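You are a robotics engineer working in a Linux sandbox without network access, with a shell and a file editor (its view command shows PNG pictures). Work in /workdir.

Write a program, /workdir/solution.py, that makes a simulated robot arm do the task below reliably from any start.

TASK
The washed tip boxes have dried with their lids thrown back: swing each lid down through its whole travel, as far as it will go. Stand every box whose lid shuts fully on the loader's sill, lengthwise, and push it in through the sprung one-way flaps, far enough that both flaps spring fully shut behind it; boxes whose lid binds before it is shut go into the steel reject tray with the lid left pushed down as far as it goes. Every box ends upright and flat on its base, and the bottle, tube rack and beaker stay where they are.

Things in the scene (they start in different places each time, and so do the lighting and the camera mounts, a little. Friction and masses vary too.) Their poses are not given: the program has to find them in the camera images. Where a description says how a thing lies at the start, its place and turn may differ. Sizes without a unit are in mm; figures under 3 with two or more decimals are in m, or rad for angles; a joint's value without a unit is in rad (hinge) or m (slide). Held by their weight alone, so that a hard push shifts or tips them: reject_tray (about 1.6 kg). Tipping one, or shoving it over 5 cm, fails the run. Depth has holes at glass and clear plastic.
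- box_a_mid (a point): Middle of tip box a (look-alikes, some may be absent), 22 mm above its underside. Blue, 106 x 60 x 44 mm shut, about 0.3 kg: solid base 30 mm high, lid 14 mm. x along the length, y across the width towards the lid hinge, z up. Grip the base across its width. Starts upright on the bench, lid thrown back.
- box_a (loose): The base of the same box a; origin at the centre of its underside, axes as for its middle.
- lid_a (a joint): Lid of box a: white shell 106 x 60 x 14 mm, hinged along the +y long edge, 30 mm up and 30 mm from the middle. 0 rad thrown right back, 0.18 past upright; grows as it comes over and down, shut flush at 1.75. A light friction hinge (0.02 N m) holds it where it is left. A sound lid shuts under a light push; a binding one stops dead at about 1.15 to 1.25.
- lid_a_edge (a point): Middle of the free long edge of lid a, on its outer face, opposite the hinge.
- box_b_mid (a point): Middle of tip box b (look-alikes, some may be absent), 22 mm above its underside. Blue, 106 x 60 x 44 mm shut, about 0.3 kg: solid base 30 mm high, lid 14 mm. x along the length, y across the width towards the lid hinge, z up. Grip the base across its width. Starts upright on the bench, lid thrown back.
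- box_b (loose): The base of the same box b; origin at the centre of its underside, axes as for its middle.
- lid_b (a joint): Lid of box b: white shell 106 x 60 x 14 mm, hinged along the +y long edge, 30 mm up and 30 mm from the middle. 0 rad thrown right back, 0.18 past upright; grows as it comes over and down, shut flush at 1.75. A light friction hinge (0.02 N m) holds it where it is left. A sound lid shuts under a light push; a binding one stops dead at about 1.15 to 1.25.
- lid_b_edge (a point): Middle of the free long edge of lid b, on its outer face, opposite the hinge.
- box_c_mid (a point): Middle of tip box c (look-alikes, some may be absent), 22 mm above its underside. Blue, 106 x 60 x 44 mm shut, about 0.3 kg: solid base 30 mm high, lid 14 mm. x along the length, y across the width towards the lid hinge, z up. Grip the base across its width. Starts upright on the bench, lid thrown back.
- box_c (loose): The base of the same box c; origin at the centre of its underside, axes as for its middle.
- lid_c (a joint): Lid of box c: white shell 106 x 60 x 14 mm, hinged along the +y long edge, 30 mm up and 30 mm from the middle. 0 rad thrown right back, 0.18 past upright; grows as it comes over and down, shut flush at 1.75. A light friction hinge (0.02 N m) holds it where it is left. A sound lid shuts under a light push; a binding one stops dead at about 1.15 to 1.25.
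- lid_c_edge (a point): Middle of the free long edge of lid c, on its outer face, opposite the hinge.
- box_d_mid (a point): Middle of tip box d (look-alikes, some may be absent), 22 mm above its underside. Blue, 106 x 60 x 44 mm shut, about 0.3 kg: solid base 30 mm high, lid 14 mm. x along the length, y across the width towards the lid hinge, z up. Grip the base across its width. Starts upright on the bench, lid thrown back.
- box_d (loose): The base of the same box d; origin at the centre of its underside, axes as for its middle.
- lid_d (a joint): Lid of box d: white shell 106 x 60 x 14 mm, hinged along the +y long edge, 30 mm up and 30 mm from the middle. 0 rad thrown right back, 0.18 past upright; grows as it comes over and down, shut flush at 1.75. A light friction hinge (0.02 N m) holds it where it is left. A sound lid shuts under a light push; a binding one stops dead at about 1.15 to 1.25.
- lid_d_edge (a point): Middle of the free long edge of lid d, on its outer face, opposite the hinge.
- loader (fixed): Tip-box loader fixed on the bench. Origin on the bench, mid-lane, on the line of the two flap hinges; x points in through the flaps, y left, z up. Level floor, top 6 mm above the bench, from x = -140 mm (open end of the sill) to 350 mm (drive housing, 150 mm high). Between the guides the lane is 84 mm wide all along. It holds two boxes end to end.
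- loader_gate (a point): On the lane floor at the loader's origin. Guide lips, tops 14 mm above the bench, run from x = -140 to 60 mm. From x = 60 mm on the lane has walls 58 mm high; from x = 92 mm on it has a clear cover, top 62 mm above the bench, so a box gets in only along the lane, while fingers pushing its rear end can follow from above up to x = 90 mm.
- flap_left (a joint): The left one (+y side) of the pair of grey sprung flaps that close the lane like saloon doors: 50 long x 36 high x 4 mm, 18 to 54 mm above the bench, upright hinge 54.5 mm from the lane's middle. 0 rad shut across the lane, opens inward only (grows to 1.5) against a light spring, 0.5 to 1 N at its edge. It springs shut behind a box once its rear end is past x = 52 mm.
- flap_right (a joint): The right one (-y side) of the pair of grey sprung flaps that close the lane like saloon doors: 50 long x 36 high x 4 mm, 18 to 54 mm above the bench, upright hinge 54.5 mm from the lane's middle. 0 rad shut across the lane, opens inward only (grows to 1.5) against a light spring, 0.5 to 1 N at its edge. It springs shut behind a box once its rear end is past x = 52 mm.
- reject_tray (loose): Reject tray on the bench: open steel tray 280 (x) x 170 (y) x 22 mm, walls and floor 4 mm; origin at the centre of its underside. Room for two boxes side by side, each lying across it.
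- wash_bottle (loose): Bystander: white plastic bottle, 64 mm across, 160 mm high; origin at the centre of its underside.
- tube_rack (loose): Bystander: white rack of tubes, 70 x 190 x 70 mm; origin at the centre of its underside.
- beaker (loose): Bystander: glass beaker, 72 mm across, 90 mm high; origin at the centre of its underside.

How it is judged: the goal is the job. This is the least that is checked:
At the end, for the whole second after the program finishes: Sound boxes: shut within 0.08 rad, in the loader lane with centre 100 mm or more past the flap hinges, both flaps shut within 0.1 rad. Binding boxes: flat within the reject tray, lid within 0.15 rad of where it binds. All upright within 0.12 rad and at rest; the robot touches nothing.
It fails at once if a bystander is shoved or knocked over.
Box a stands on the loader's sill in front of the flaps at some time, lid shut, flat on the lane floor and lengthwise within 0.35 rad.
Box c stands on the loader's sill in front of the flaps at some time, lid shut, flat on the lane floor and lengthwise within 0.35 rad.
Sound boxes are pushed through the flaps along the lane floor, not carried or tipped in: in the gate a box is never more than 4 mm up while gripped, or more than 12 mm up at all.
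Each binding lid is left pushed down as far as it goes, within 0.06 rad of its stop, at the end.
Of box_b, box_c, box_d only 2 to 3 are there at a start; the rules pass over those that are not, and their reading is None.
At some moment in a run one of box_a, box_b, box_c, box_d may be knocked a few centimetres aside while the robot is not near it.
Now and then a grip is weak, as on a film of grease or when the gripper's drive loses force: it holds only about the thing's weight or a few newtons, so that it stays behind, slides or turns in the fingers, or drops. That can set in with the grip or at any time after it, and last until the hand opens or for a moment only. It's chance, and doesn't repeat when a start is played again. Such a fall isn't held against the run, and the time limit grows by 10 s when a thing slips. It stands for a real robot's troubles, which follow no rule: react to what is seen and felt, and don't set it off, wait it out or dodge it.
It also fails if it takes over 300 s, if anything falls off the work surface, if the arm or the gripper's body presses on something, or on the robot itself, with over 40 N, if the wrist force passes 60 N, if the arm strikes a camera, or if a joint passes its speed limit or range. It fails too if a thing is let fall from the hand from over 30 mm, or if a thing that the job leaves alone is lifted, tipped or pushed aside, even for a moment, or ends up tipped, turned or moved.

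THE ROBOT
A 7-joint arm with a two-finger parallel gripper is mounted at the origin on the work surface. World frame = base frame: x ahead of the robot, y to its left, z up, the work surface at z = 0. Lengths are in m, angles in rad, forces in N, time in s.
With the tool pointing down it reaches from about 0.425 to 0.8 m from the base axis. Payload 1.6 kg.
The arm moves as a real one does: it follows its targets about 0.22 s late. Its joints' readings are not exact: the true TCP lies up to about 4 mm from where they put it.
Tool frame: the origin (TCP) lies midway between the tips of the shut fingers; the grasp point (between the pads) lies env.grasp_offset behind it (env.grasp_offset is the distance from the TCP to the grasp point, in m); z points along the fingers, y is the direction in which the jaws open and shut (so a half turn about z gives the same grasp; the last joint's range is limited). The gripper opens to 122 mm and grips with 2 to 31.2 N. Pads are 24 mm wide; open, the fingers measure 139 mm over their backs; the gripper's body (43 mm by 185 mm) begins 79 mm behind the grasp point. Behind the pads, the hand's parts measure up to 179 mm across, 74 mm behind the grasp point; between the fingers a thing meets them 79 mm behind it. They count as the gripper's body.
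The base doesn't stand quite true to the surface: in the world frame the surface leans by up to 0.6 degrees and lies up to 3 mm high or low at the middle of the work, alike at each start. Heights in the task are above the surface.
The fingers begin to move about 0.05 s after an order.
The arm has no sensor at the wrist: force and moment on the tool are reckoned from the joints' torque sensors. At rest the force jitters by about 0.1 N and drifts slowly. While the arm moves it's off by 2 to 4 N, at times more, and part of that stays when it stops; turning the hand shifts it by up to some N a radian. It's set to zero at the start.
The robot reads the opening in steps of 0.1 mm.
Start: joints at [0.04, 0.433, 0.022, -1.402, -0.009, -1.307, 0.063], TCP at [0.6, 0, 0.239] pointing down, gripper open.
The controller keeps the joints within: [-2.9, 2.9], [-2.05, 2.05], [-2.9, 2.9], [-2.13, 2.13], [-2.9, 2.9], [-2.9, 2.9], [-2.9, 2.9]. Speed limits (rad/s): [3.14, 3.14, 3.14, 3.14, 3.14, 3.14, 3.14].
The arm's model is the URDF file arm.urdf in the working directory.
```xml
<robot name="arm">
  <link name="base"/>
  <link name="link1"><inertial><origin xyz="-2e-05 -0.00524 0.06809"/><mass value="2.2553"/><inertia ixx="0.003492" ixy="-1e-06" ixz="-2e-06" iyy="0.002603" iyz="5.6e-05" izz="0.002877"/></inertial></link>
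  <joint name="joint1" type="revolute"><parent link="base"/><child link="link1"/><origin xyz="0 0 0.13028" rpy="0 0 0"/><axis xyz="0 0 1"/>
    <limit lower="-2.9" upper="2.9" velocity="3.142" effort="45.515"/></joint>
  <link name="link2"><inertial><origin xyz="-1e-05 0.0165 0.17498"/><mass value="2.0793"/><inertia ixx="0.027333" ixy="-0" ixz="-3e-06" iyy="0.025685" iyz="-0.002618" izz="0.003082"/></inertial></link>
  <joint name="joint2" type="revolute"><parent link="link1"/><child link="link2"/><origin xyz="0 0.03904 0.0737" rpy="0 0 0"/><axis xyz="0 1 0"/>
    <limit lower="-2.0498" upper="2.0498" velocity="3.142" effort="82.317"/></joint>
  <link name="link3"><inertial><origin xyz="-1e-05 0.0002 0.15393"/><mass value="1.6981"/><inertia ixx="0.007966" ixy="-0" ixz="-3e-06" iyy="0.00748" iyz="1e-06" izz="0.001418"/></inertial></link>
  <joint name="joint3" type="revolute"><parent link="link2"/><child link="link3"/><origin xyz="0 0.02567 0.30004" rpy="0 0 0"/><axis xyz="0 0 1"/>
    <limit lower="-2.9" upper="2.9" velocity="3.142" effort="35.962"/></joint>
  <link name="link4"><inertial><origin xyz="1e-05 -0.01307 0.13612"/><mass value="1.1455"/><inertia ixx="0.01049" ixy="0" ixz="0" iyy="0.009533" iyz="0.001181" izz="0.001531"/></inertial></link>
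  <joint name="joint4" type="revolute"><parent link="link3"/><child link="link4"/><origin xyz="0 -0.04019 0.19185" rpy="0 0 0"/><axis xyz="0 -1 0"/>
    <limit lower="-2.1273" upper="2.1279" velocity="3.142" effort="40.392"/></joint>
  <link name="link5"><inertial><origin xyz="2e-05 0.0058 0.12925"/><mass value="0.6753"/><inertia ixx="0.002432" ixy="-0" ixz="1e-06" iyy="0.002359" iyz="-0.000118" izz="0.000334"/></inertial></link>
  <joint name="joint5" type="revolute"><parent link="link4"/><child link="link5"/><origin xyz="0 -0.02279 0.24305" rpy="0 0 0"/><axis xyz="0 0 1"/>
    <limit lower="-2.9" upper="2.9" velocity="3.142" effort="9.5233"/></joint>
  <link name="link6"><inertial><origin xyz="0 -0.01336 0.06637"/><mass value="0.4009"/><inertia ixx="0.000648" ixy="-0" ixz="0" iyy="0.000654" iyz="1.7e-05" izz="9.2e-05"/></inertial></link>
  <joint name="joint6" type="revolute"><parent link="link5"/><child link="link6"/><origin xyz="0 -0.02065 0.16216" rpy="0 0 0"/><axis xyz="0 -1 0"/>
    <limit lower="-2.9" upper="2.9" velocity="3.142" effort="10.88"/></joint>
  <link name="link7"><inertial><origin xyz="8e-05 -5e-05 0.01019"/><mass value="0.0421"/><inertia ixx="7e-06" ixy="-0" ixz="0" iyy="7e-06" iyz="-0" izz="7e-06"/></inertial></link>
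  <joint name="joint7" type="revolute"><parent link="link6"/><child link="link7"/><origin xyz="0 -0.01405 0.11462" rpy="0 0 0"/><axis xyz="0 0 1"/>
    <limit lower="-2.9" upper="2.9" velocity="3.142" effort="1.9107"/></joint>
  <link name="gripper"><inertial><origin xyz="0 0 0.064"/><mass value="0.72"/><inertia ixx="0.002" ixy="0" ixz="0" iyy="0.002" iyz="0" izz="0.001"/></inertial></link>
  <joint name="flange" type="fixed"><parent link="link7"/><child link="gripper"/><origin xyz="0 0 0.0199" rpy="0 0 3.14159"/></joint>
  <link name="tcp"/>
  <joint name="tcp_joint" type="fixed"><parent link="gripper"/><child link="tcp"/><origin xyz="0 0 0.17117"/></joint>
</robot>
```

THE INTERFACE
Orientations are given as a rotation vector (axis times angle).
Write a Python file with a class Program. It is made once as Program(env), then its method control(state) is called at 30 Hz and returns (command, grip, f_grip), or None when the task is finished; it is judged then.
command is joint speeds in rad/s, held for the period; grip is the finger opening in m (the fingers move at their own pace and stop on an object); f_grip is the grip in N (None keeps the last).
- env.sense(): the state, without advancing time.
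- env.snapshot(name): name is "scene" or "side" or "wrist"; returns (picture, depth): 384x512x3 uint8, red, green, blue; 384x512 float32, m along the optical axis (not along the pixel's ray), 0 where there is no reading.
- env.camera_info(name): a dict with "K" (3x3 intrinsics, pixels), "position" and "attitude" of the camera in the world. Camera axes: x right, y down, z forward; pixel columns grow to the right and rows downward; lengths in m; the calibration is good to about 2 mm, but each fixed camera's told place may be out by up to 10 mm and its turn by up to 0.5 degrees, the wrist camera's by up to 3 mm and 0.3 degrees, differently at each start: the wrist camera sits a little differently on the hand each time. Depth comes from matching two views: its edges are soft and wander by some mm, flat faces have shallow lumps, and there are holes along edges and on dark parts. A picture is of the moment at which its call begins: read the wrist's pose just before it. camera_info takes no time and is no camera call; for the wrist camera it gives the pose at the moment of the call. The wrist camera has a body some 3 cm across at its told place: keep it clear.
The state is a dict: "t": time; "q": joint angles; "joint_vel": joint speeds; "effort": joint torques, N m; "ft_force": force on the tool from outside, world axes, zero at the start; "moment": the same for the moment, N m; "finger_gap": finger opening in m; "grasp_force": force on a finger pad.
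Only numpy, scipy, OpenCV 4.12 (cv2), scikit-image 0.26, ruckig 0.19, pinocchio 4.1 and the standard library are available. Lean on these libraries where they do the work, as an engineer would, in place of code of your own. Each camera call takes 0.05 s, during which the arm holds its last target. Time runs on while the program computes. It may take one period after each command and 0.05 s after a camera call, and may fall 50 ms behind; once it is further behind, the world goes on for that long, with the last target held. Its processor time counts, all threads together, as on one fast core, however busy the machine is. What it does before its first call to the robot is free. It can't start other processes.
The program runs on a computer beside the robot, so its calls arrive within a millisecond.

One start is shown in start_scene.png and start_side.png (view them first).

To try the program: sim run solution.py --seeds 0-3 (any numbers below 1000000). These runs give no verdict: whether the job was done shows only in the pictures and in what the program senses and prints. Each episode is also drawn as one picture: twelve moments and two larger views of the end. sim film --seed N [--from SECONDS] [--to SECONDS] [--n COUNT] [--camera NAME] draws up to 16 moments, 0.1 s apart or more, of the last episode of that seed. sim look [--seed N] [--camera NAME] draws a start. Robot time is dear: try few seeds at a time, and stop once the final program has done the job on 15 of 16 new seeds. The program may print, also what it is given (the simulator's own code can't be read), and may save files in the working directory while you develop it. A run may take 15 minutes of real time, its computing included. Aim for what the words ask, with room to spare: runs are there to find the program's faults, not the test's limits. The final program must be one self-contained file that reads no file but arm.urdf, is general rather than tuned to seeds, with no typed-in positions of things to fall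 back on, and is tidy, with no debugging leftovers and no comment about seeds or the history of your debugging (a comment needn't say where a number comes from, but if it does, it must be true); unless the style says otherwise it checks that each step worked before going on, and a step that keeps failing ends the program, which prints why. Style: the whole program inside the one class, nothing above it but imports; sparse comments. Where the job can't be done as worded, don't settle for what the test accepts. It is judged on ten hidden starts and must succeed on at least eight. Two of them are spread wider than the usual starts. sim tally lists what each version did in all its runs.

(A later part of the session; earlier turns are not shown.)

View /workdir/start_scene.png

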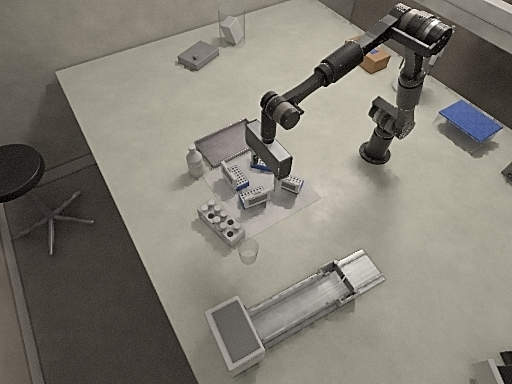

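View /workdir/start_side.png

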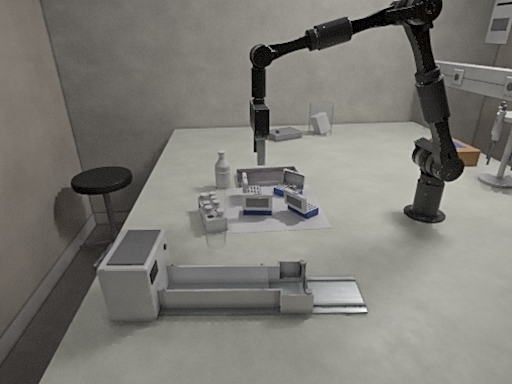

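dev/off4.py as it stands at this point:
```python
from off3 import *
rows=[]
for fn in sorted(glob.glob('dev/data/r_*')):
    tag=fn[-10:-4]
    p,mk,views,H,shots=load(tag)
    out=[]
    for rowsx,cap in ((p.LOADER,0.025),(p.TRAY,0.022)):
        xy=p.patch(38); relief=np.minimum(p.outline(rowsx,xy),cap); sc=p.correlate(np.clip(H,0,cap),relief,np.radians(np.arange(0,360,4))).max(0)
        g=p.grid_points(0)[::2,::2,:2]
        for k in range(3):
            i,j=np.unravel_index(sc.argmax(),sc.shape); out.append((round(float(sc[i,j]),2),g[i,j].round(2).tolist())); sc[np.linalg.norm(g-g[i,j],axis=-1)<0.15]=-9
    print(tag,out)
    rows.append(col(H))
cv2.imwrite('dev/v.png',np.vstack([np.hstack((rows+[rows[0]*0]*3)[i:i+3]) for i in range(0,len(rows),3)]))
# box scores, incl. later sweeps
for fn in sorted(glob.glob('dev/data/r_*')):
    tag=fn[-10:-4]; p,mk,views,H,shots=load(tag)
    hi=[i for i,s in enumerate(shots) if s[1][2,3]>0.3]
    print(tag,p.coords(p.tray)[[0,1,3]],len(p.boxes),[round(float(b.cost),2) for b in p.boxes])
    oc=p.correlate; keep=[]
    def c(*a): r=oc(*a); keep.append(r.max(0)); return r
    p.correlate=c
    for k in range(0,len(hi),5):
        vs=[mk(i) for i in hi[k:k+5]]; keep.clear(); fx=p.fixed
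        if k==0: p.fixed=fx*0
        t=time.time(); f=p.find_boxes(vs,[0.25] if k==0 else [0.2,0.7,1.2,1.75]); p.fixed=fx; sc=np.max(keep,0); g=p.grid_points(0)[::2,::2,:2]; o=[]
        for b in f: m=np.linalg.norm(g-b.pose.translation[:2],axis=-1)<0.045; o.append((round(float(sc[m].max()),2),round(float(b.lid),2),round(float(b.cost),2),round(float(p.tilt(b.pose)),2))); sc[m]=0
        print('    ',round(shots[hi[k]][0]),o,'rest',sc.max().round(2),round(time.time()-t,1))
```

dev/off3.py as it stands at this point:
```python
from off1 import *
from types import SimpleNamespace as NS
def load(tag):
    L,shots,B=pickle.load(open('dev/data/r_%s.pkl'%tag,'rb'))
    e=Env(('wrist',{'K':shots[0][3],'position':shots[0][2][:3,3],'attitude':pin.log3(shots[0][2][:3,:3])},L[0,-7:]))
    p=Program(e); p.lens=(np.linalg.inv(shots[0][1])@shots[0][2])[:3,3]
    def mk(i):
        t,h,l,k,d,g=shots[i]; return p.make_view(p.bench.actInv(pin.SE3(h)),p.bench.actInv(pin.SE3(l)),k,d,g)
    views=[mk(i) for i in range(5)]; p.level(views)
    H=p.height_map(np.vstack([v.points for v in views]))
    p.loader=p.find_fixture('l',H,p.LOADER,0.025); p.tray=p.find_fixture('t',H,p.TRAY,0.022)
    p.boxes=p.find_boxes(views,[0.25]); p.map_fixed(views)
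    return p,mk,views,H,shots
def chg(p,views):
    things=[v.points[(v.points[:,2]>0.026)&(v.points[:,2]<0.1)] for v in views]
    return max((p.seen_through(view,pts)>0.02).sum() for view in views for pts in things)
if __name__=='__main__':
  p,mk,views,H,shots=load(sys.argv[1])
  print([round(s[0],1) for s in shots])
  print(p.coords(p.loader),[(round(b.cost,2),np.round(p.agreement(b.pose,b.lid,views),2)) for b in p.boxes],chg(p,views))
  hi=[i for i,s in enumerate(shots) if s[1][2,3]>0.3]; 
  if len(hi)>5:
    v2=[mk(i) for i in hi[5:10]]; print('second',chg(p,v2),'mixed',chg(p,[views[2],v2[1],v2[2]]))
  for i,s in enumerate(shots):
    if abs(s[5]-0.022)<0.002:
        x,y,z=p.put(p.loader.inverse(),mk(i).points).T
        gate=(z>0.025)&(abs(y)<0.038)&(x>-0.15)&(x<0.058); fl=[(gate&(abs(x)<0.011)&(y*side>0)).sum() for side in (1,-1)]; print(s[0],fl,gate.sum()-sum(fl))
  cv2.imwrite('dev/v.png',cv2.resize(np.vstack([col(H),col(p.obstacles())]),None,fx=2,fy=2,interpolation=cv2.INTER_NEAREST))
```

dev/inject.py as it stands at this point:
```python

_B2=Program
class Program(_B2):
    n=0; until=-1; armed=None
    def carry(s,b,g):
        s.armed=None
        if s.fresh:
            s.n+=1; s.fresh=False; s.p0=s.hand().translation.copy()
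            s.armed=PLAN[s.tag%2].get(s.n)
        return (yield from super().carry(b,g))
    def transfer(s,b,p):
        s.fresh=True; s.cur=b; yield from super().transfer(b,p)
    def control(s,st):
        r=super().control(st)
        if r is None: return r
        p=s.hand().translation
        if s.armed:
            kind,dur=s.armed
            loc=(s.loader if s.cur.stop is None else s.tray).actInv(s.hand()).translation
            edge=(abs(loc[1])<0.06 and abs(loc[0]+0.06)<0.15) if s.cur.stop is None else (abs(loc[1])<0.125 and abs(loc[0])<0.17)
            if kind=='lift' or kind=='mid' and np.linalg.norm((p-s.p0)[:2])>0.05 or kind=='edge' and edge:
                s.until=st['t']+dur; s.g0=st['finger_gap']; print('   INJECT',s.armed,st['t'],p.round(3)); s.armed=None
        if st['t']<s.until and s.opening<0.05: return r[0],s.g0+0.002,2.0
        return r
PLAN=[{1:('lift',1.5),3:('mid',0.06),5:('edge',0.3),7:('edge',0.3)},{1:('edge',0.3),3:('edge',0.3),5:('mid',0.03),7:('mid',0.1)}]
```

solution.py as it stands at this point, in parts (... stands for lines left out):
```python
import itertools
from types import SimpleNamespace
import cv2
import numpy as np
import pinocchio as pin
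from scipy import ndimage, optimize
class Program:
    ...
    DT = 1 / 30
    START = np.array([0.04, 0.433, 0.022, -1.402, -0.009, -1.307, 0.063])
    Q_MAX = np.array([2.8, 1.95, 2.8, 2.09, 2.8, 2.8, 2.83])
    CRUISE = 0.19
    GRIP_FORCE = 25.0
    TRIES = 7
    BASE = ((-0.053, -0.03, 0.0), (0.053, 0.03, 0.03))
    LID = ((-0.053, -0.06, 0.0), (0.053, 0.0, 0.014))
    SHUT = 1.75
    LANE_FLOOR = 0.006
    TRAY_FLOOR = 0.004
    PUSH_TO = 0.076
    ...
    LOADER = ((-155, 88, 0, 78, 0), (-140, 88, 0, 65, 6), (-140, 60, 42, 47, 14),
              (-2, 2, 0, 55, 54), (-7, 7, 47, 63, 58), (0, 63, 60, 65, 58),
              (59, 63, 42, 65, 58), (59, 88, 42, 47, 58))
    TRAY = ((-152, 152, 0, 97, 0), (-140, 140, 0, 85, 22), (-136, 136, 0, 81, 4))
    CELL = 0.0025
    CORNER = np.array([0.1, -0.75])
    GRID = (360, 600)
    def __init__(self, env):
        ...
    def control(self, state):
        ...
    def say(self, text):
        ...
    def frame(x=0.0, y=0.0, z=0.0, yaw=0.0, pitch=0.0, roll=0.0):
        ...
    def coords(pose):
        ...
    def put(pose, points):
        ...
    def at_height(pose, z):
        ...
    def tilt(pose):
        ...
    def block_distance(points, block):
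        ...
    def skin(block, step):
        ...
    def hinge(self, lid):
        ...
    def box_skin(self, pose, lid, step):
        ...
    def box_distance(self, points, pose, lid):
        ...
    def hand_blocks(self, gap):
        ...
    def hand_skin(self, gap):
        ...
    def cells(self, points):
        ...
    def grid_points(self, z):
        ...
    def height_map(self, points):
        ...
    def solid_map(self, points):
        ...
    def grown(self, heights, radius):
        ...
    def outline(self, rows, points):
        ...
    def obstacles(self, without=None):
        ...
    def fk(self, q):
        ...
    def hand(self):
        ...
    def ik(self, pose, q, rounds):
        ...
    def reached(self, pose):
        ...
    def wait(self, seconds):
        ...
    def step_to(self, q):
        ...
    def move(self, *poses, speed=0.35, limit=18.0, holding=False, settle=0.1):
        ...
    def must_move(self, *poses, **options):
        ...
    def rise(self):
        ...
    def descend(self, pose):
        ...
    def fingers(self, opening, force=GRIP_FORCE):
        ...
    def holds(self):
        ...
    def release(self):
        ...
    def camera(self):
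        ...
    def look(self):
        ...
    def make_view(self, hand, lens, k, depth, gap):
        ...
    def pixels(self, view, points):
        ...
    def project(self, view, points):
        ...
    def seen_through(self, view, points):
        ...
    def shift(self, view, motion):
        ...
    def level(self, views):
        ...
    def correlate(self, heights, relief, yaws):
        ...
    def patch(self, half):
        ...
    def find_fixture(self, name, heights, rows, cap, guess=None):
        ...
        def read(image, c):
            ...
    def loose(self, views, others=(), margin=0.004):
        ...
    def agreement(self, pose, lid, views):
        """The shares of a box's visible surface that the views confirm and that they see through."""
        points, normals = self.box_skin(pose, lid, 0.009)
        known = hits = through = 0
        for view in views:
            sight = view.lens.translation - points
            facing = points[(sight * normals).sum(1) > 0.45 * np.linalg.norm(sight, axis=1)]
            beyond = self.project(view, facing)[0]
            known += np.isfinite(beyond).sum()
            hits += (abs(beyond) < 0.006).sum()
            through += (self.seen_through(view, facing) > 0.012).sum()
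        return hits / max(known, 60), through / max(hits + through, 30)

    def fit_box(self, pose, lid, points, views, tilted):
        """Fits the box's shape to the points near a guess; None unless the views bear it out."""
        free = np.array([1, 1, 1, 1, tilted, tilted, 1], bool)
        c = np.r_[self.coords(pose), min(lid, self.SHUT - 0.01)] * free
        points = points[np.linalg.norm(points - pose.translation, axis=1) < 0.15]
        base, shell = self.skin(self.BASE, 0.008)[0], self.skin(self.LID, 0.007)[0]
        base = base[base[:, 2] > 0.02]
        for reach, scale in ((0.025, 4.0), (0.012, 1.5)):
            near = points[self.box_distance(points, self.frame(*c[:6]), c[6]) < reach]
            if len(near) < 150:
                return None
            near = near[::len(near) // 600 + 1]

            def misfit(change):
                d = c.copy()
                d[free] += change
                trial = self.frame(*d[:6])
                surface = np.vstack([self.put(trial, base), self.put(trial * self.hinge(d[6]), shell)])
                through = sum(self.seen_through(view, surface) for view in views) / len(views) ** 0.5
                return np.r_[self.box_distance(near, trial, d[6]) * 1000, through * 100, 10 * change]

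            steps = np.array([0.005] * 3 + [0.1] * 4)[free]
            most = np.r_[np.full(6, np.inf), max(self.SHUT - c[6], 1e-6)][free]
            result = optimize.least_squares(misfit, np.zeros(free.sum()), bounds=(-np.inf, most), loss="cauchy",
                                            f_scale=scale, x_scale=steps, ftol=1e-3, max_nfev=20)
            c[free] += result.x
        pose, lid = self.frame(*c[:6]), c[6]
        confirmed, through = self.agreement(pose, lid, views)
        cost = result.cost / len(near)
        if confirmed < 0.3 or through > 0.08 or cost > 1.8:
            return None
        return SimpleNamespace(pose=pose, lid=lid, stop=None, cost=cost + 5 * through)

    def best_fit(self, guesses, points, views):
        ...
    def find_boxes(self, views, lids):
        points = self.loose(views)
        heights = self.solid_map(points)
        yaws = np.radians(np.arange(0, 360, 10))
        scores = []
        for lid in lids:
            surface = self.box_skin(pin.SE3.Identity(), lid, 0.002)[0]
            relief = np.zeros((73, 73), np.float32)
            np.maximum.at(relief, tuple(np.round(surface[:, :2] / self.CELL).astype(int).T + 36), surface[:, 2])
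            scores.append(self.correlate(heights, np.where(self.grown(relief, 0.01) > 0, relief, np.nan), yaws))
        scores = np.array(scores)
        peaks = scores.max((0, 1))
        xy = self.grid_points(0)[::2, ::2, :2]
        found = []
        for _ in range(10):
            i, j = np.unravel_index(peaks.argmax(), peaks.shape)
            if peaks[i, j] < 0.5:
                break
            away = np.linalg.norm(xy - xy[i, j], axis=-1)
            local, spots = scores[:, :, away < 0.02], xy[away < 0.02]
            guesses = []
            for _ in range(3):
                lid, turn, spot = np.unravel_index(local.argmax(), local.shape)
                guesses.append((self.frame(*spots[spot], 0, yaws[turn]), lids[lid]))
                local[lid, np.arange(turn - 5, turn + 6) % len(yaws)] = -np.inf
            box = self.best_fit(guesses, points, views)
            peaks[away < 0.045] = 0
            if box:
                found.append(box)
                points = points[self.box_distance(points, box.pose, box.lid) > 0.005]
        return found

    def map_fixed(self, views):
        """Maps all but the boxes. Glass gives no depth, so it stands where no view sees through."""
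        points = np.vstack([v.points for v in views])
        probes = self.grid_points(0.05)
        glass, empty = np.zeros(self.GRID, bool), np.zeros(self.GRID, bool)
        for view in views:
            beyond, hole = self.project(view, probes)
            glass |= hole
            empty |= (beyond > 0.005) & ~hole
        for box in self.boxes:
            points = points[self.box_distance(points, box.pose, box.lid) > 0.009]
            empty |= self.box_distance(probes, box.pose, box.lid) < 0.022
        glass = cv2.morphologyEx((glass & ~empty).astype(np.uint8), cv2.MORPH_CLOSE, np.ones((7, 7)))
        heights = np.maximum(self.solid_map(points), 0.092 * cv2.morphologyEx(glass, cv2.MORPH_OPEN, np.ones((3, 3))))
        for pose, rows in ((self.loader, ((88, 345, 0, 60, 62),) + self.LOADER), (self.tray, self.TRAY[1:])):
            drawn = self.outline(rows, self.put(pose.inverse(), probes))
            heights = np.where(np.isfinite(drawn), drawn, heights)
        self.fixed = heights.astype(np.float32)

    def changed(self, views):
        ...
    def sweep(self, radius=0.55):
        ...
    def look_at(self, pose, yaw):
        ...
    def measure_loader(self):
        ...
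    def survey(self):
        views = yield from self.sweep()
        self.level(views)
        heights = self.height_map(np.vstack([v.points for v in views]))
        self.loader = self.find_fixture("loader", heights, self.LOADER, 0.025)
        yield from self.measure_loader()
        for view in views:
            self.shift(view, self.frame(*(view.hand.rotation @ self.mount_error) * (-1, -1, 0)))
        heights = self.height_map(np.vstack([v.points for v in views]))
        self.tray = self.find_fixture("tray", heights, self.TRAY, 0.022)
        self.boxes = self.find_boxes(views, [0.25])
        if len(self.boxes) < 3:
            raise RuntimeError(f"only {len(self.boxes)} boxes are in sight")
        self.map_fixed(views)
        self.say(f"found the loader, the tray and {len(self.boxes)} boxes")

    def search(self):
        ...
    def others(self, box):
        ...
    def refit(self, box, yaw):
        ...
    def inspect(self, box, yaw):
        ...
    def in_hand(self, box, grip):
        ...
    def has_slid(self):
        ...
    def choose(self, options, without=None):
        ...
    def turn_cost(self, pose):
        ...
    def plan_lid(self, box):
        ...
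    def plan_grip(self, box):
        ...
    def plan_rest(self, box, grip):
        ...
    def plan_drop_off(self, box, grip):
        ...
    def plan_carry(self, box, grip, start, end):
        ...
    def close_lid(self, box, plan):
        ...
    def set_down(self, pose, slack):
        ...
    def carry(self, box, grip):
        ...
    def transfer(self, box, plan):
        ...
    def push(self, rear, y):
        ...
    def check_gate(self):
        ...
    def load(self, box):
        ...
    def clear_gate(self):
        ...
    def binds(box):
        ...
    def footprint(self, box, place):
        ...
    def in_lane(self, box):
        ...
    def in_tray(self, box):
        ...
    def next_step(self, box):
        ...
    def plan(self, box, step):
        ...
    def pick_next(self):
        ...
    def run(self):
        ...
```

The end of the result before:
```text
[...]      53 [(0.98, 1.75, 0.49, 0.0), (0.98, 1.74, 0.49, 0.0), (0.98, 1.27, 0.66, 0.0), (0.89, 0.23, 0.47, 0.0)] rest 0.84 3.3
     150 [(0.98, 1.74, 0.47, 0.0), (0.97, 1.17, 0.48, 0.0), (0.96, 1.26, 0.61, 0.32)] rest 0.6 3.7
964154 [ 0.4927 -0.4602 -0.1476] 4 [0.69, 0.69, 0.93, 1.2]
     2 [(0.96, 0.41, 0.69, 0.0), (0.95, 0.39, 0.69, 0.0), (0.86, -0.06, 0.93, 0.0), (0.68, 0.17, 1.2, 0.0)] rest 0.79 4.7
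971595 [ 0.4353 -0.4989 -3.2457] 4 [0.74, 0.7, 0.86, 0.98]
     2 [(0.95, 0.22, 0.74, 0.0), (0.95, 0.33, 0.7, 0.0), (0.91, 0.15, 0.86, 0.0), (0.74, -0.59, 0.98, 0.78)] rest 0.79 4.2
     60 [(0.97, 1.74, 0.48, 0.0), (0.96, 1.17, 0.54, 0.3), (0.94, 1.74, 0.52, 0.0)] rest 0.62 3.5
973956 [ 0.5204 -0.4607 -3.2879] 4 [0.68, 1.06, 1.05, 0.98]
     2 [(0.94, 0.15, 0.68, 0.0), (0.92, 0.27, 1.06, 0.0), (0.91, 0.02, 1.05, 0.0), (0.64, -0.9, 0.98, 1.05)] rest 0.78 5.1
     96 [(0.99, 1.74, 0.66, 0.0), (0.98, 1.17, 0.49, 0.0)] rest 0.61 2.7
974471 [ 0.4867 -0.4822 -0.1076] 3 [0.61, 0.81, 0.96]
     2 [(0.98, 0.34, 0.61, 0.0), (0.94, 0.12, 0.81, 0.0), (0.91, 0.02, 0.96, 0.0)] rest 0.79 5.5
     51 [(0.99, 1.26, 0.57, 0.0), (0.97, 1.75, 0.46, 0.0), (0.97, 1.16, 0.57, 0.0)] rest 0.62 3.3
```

```bash
cd /workdir; python - <<'E'
s=open('solution.py').read()
def rep(a,b,n=1):
    global s
    assert s.count(a)==n,(a,s.count(a))
    s=s.replace(a,b)
rep('''        points, normals = self.box_skin(pose, lid, 0.009)
''','''        points, normals = self.box_skin(pose, lid, 0.009)
        covered = (abs(self.put(pose.inverse(), points)[:, 2] - 0.03) < 1e-4) & (lid > 0.7)
        points, normals = points[~covered], normals[~covered]
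''')
rep("if confirmed < 0.3 or through > 0.08 or cost > 1.8:","if confirmed < 0.5 or through > 0.08 or cost > 1.8 or lid < -0.25 or self.tilt(pose) > 0.8:")
rep('''        heights = np.maximum(self.solid_map(points), 0.092 * cv2.morphologyEx(glass, cv2.MORPH_OPEN, np.ones((3, 3))))
        for pose''','''        glass = cv2.morphologyEx(glass, cv2.MORPH_OPEN, np.ones((3, 3)))
        self.draw_fixtures(np.maximum(self.solid_map(points), 0.092 * glass))

    def draw_fixtures(self, heights):
        for pose''')
rep("self.put(pose.inverse(), probes))","self.put(pose.inverse(), self.grid_points(0)))")
rep('''        self.boxes = self.find_boxes(views, [0.25])
''','''        self.draw_fixtures(self.fixed)
        self.boxes = [box for box in self.find_boxes(views, [0.1, 0.4])
                      if abs(box.pose.translation[2]) < 0.006 and self.tilt(box.pose) < 0.1 and box.lid < 0.9]
''')
rep("if peaks[i, j] < 0.5:","if peaks[i, j] < 0.7:")
open('solution.py','w').write(s)
E
cat > dev/off5.py <<'E'
from off3 import *
for fn in sorted(glob.glob('dev/data/r_*')):
    tag=fn[-10:-4]; p,mk,views,H,shots=load(tag)
    hi=[i for i,s in enumerate(shots) if s[1][2,3]>0.3]; print(tag)
    oc=p.correlate; keep=[]
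    def c(*a): r=oc(*a); keep.append(r.max(0)); return r
    p.correlate=c; g=p.grid_points(0)[::2,::2,:2]
    for k in range(0,len(hi),5):
        vs=[mk(i) for i in hi[k:k+5]]; keep.clear(); fx=p.fixed
        if k==0: p.draw_fixtures(fx*0)
        f=p.find_boxes(vs,[0.1,0.4] if k==0 else [0.2,0.7,1.2,1.75]); p.fixed=fx; sc=np.max(keep,0)
        for b in f: m=np.linalg.norm(g-b.pose.translation[:2],axis=-1)<0.045; print('  ',round(shots[hi[k]][0]),'%.2f lid %.2f cost %.2f'%(sc[m].max(),b.lid,b.cost),np.round(p.agreement(b.pose,b.lid,vs),2),p.coords(b.pose).round(3))
E
export OMP_NUM_THREADS=1 OPENBLAS_NUM_THREADS=1; sed -i 's/p.boxes=p.find_boxes(views,\[0.25\])/p.draw_fixtures(p.fixed); p.boxes=p.find_boxes(views,[0.1,0.4])/' dev/off3.py; python dev/off5.py
```

```text
949263
   2 0.95 lid 0.28 cost 1.24 [0.65 0.03] [0.429 0.061 0.001 3.164 0.    0.   ]
   2 0.93 lid 0.23 cost 0.91 [0.66 0.03] [ 0.7    0.012  0.001  1.894 -0.     0.   ]
   2 0.93 lid 0.40 cost 0.76 [0.79 0.01] [ 0.523 -0.139  0.     1.406 -0.     0.   ]
   43 0.97 lid 1.74 cost 0.67 [0.91 0.  ] [ 0.398  0.046  0.001  0.029 -0.     0.   ]
   43 0.95 lid 1.74 cost 0.69 [0.98 0.  ] [ 0.526 -0.137  0.     1.387 -0.     0.   ]
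   43 0.95 lid 0.22 cost 0.74 [0.66 0.  ] [ 0.702  0.012  0.001  1.885 -0.     0.   ]
955809
   2 0.97 lid 0.33 cost 1.01 [0.68 0.01] [ 0.5    0.035  0.    -2.633  0.     0.   ]
   2 0.95 lid 0.29 cost 0.92 [0.71 0.02] [ 0.628 -0.077  0.     0.481 -0.     0.   ]
   2 0.95 lid 0.31 cost 0.96 [0.62 0.03] [ 0.414 -0.166  0.     0.139 -0.     0.   ]
   2 0.93 lid 0.16 cost 0.82 [0.7  0.02] [ 0.671 -0.195  0.     1.607 -0.     0.   ]
   62 0.97 lid 1.25 cost 0.59 [0.91 0.01] [ 0.631 -0.076  0.001  0.494 -0.     0.   ]
   62 0.97 lid 1.74 cost 0.46 [0.97 0.  ] [ 0.416 -0.165  0.    -3.032  0.     0.   ]
   62 0.96 lid 1.75 cost 0.42 [0.99 0.  ] [ 0.458  0.044  0.001  0.513 -0.     0.   ]
   62 0.95 lid 1.15 cost 0.51 [0.95 0.  ] [ 0.675 -0.195  0.     1.613 -0.     0.   ]
958466
   2 0.94 lid 0.23 cost 0.84 [0.69 0.  ] [ 0.582 -0.052  0.     2.763 -0.     0.   ]
   2 0.94 lid 0.38 cost 0.65 [0.79 0.  ] [ 0.499  0.068  0.    -1.754  0.     0.   ]
   2 0.92 lid 0.03 cost 0.62 [0.84 0.  ] [ 0.404 -0.161  0.    -1.66   0.     0.   ]
   128 0.96 lid 1.17 cost 0.61 [0.89 0.01] [ 0.483 -0.364  0.004  1.517 -0.     0.   ]
   128 0.95 lid 1.25 cost 0.52 [0.87 0.01] [ 0.584 -0.248  0.013 -1.623 -0.252 -0.006]
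960612
   2 0.97 lid 0.36 cost 0.73 [0.65 0.01] [ 0.612 -0.146  0.     0.534 -0.     0.   ]
   2 0.96 lid 0.19 cost 0.86 [0.78 0.  ] [ 0.421 -0.127  0.     2.424 -0.     0.   ]
   2 0.96 lid 0.11 cost 0.82 [0.83 0.  ] [ 0.622 -0.299  0.    -0.581  0.     0.   ]
   2 0.88 lid 0.24 cost 0.53 [0.6  0.01] [ 0.323 -0.311  0.    -1.818  0.     0.   ]
   53 0.98 lid 1.75 cost 0.49 [0.95 0.  ] [ 0.622 -0.301  0.    -0.562  0.     0.   ]
   53 0.98 lid 1.74 cost 0.49 [0.97 0.  ] [ 0.583 -0.106  0.    -2.598  0.     0.   ]
   53 0.98 lid 1.27 cost 0.66 [0.9 0. ] [ 0.423 -0.128  0.001  2.418 -0.     0.   ]
   53 0.89 lid 0.23 cost 0.47 [0.65 0.  ] [ 0.325 -0.313  0.001 -1.807  0.     0.   ]
   150 0.98 lid 1.74 cost 0.47 [0.98 0.  ] [ 0.621 -0.3    0.    -0.557  0.     0.   ]
   150 0.97 lid 1.17 cost 0.49 [0.85 0.01] [ 0.587 -0.491  0.005 -1.602  0.     0.   ]
   150 0.96 lid 1.26 cost 0.62 [0.9  0.01] [ 0.455 -0.382  0.017  1.526  0.318 -0.01 ]
964154
   2 0.96 lid 0.41 cost 0.69 [0.79 0.  ] [ 0.573 -0.044 -0.    -0.91   0.     0.   ]
   2 0.94 lid 0.38 cost 0.72 [0.75 0.01] [ 0.461  0.071 -0.    -1.515  0.     0.   ]
   2 0.90 lid -0.06 cost 0.93 [0.88 0.02] [ 0.442 -0.225  0.     2.194 -0.     0.   ]
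971595
   2 0.96 lid 0.33 cost 0.70 [0.81 0.01] [ 0.431 -0.224  0.001  2.642 -0.     0.   ]
   2 0.94 lid 0.22 cost 0.74 [0.84 0.  ] [ 0.464 -0.062  0.     0.796 -0.     0.   ]
   2 0.93 lid 0.15 cost 0.86 [0.91 0.02] [ 0.62   0.056  0.001 -1.293  0.     0.   ]
   60 0.97 lid 1.74 cost 0.48 [0.99 0.  ] [ 0.467 -0.062 -0.    -2.358  0.     0.   ]
   60 0.96 lid 1.17 cost 0.54 [0.91 0.01] [ 0.402 -0.392  0.017  1.202  0.286 -0.092]
   60 0.94 lid 1.74 cost 0.52 [0.99 0.  ] [ 0.618  0.057  0.     1.856 -0.     0.   ]
973956
   2 0.97 lid 0.14 cost 0.68 [0.79 0.01] [ 0.371 -0.205 -0.    -2.438  0.     0.   ]
   2 0.95 lid 0.02 cost 1.05 [0.78 0.  ] [ 0.557 -0.117 -0.001  0.402 -0.     0.   ]
   2 0.91 lid 0.27 cost 1.05 [0.91 0.04] [ 0.62  -0.263 -0.    -2.178  0.     0.   ]
   96 0.99 lid 1.74 cost 0.66 [0.98 0.  ] [ 0.619 -0.261 -0.    -2.124  0.     0.   ]
   96 0.98 lid 1.17 cost 0.49 [0.88 0.  ] [ 0.566 -0.45   0.005 -1.726  0.     0.   ]
974471
   2 0.95 lid 0.12 cost 0.81 [0.88 0.02] [ 0.645 -0.048  0.    -0.916  0.     0.   ]
   2 0.95 lid 0.02 cost 0.96 [0.73 0.01] [ 0.498  0.003  0.     2.953 -0.     0.   ]
   2 0.95 lid 0.34 cost 0.61 [0.76 0.01] [ 0.471 -0.238  0.     0.686 -0.     0.   ]
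   51 0.99 lid 1.26 cost 0.57 [0.91 0.  ] [ 0.501  0.003 -0.     2.968 -0.     0.   ]
   51 0.97 lid 1.75 cost 0.46 [0.91 0.  ] [ 0.47  -0.237 -0.    -2.46   0.     0.   ]
   51 0.97 lid 1.16 cost 0.58 [0.88 0.01] [ 0.628 -0.    -0.    -0.915  0.     0.   ]
```

```bash
cd /workdir; sed -i 's/if confirmed < 0.5 or/if confirmed < 0.4 or/; s/if peaks\[i, j\] < 0.7:/if peaks[i, j] < 0.65:/' solution.py; awk 'length>120' solution.py
sed -i 's/s.cur.stop is None/not s.binds(s.cur)/g' dev/inject.py
cat solution.py dev/patch.py dev/inject.py > dev/di.py
sim run dev/di.py --seeds 4,7 | grep -v -e '   rest' -e '   lid '
```

```text
seed 4: ran (145.05 s, 7.7 s of it while the program computed)
  peaks (forces smoothed over 0.04 s; joint_speed as a share of its limit): {'wrist_N': 13.94, 'joint_speed': 0.55}
  printed:
    tag 971595
     12.8 s  found the loader, the tray and 3 boxes
       mount [-0.0012 -0.0003  0.    ] [ 0.52   0.258  0.    -0.073  0.     0.   ] [ 0.436 -0.499  0.    -3.245 -0.     0.   ] [([0.432, -0.223, 2.642], 0.31, 0.68), ([0.466, -0.062, 0.801], 0.21, 0.71), ([0.621, 0.057, -1.295], 0.15, 0.85)]
     26.8 s  lid at 1.75 rad: shut
     38.3 s  lid at 1.74 rad: shut
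     47.3 s  lid at 1.15 rad: binds
       grip 0.0 0.1 [ 0.     0.004  0.009  3.142 -0.     0.   ]
       inhand 83 [ 0.     0.002 -0.008  3.143 -0.005  0.004] 0.0663
       INJECT ('edge', 0.3) 55.325 [ 0.401 -0.371  0.06 ]
       slid at 55.5917
     55.9 s  the box slipped from the fingers
     58.1 s  a box has moved: searching
     76.4 s  lid at 1.16 rad: binds
       grip 0.2 0.1 [0.    0.004 0.009 0.    0.    0.   ]
       inhand 105 [ 0.    -0.003 -0.008  0.007 -0.     0.011] 0.0663
       inhand 101 [-0.    -0.003 -0.008  0.011  0.004  0.011] 0.0663
     87.9 s  box stood in the tray
       grip 0.18 0.092 [-0.     0.     0.015  3.142 -0.     0.   ]
       inhand 94 [ 0.001  0.    -0.014  3.151 -0.006  0.006] 0.0599
       INJECT ('edge', 0.3) 99.5917 [0.436 0.215 0.063]
       slid at 99.8583
    100.2 s  the box slipped from the fingers
       sill [-0.068  0.     0.008  3.276  0.     0.   ]
    113.8 s  box loaded, flaps shut behind it
       grip 0.1 0.092 [-0.     0.     0.015  3.142 -0.     0.   ]
       inhand 85 [ 0.001 -0.001 -0.014 -3.136 -0.005  0.005] 0.0599
       inhand 94 [ 0.001 -0.    -0.017 -3.137  0.007  0.006] 0.0599
    126.9 s  box stood on the sill
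       sill [-0.072 -0.     0.007 -3.148 -0.     0.   ]
    139.8 s  box loaded, flaps shut behind it
    143.7 s  finished
    left [-0.065  0.001  0.005  4.703  0.     0.   ] 1.155 1.1603728338119894
seed 7: ran (141.71 s, 7.26 s of it while the program computed)
  peaks (forces smoothed over 0.04 s; joint_speed as a share of its limit): {'wrist_N': 15.87, 'joint_speed': 0.55}
  printed:
    tag 949263
     12.9 s  found the loader, the tray and 3 boxes
       mount [-0.002   0.0002  0.    ] [ 0.581  0.207  0.    -0.013  0.     0.   ] [ 0.466 -0.469  0.    -3.048  0.     0.   ] [([0.431, 0.062, 3.138], 0.25, 0.95), ([0.701, 0.013, 1.892], 0.22, 0.81), ([0.524, -0.138, 1.407], 0.4, 0.67)]
     27.2 s  lid at 1.75 rad: shut
     38.4 s  lid at 1.75 rad: shut
     40.0 s  a box has moved: searching
     59.4 s  lid at 1.15 rad: binds
       grip 0.17 0.092 [-0.     0.     0.015  3.142 -0.     0.   ]
       inhand 92 [ 0.001  0.    -0.014  3.141 -0.006  0.003] 0.0599
       INJECT ('edge', 0.3) 69.4667 [0.526 0.148 0.102]
       slid at 69.7333
     70.1 s  the box slipped from the fingers
       grip 0.85 0.092 [ 0.     0.     0.015  3.142  0.    -0.   ]
       inhand 103 [ 0.     0.    -0.014  3.147 -0.002  0.002] 0.0599
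       inhand 98 [ 0.    -0.    -0.014 -3.14  -0.002 -0.001] 0.0599
     83.4 s  box stood on the sill
       sill [-0.071  0.001  0.008  3.148  0.     0.   ]
     96.3 s  box loaded, flaps shut behind it
       grip 0.41 0.092 [ 0.     0.     0.015  0.    -0.     0.   ]
       inhand 110 [ 0.002  0.001 -0.014  0.006 -0.128 -0.003] 0.0599
       INJECT ('edge', 0.3) 104.45 [0.473 0.152 0.06 ]
       slid at 104.65
    105.0 s  the box slipped from the fingers
       sill [-0.083 -0.002  0.008 -6.192 -0.     0.   ]
    118.8 s  box loaded, flaps shut behind it
       grip 1.13 0.1 [ 0.     0.004  0.011  3.142  0.2   -0.   ]
       inhand 99 [ 0.003  0.003 -0.011  3.148  0.197 -0.011] 0.0663
       inhand 104 [ 0.003  0.003 -0.011  3.146  0.195 -0.006] 0.0663
    133.2 s  box stood in the tray
    140.4 s  finished
    left [ 0.066  0.     0.005 -1.563  0.     0.   ] 1.156 1.1515539941109707
seed 4 drawn, picture: /workdir/pics/film_20_4.png
seed 7 drawn, picture: /workdir/pics/film_20_7.png
2 run
```

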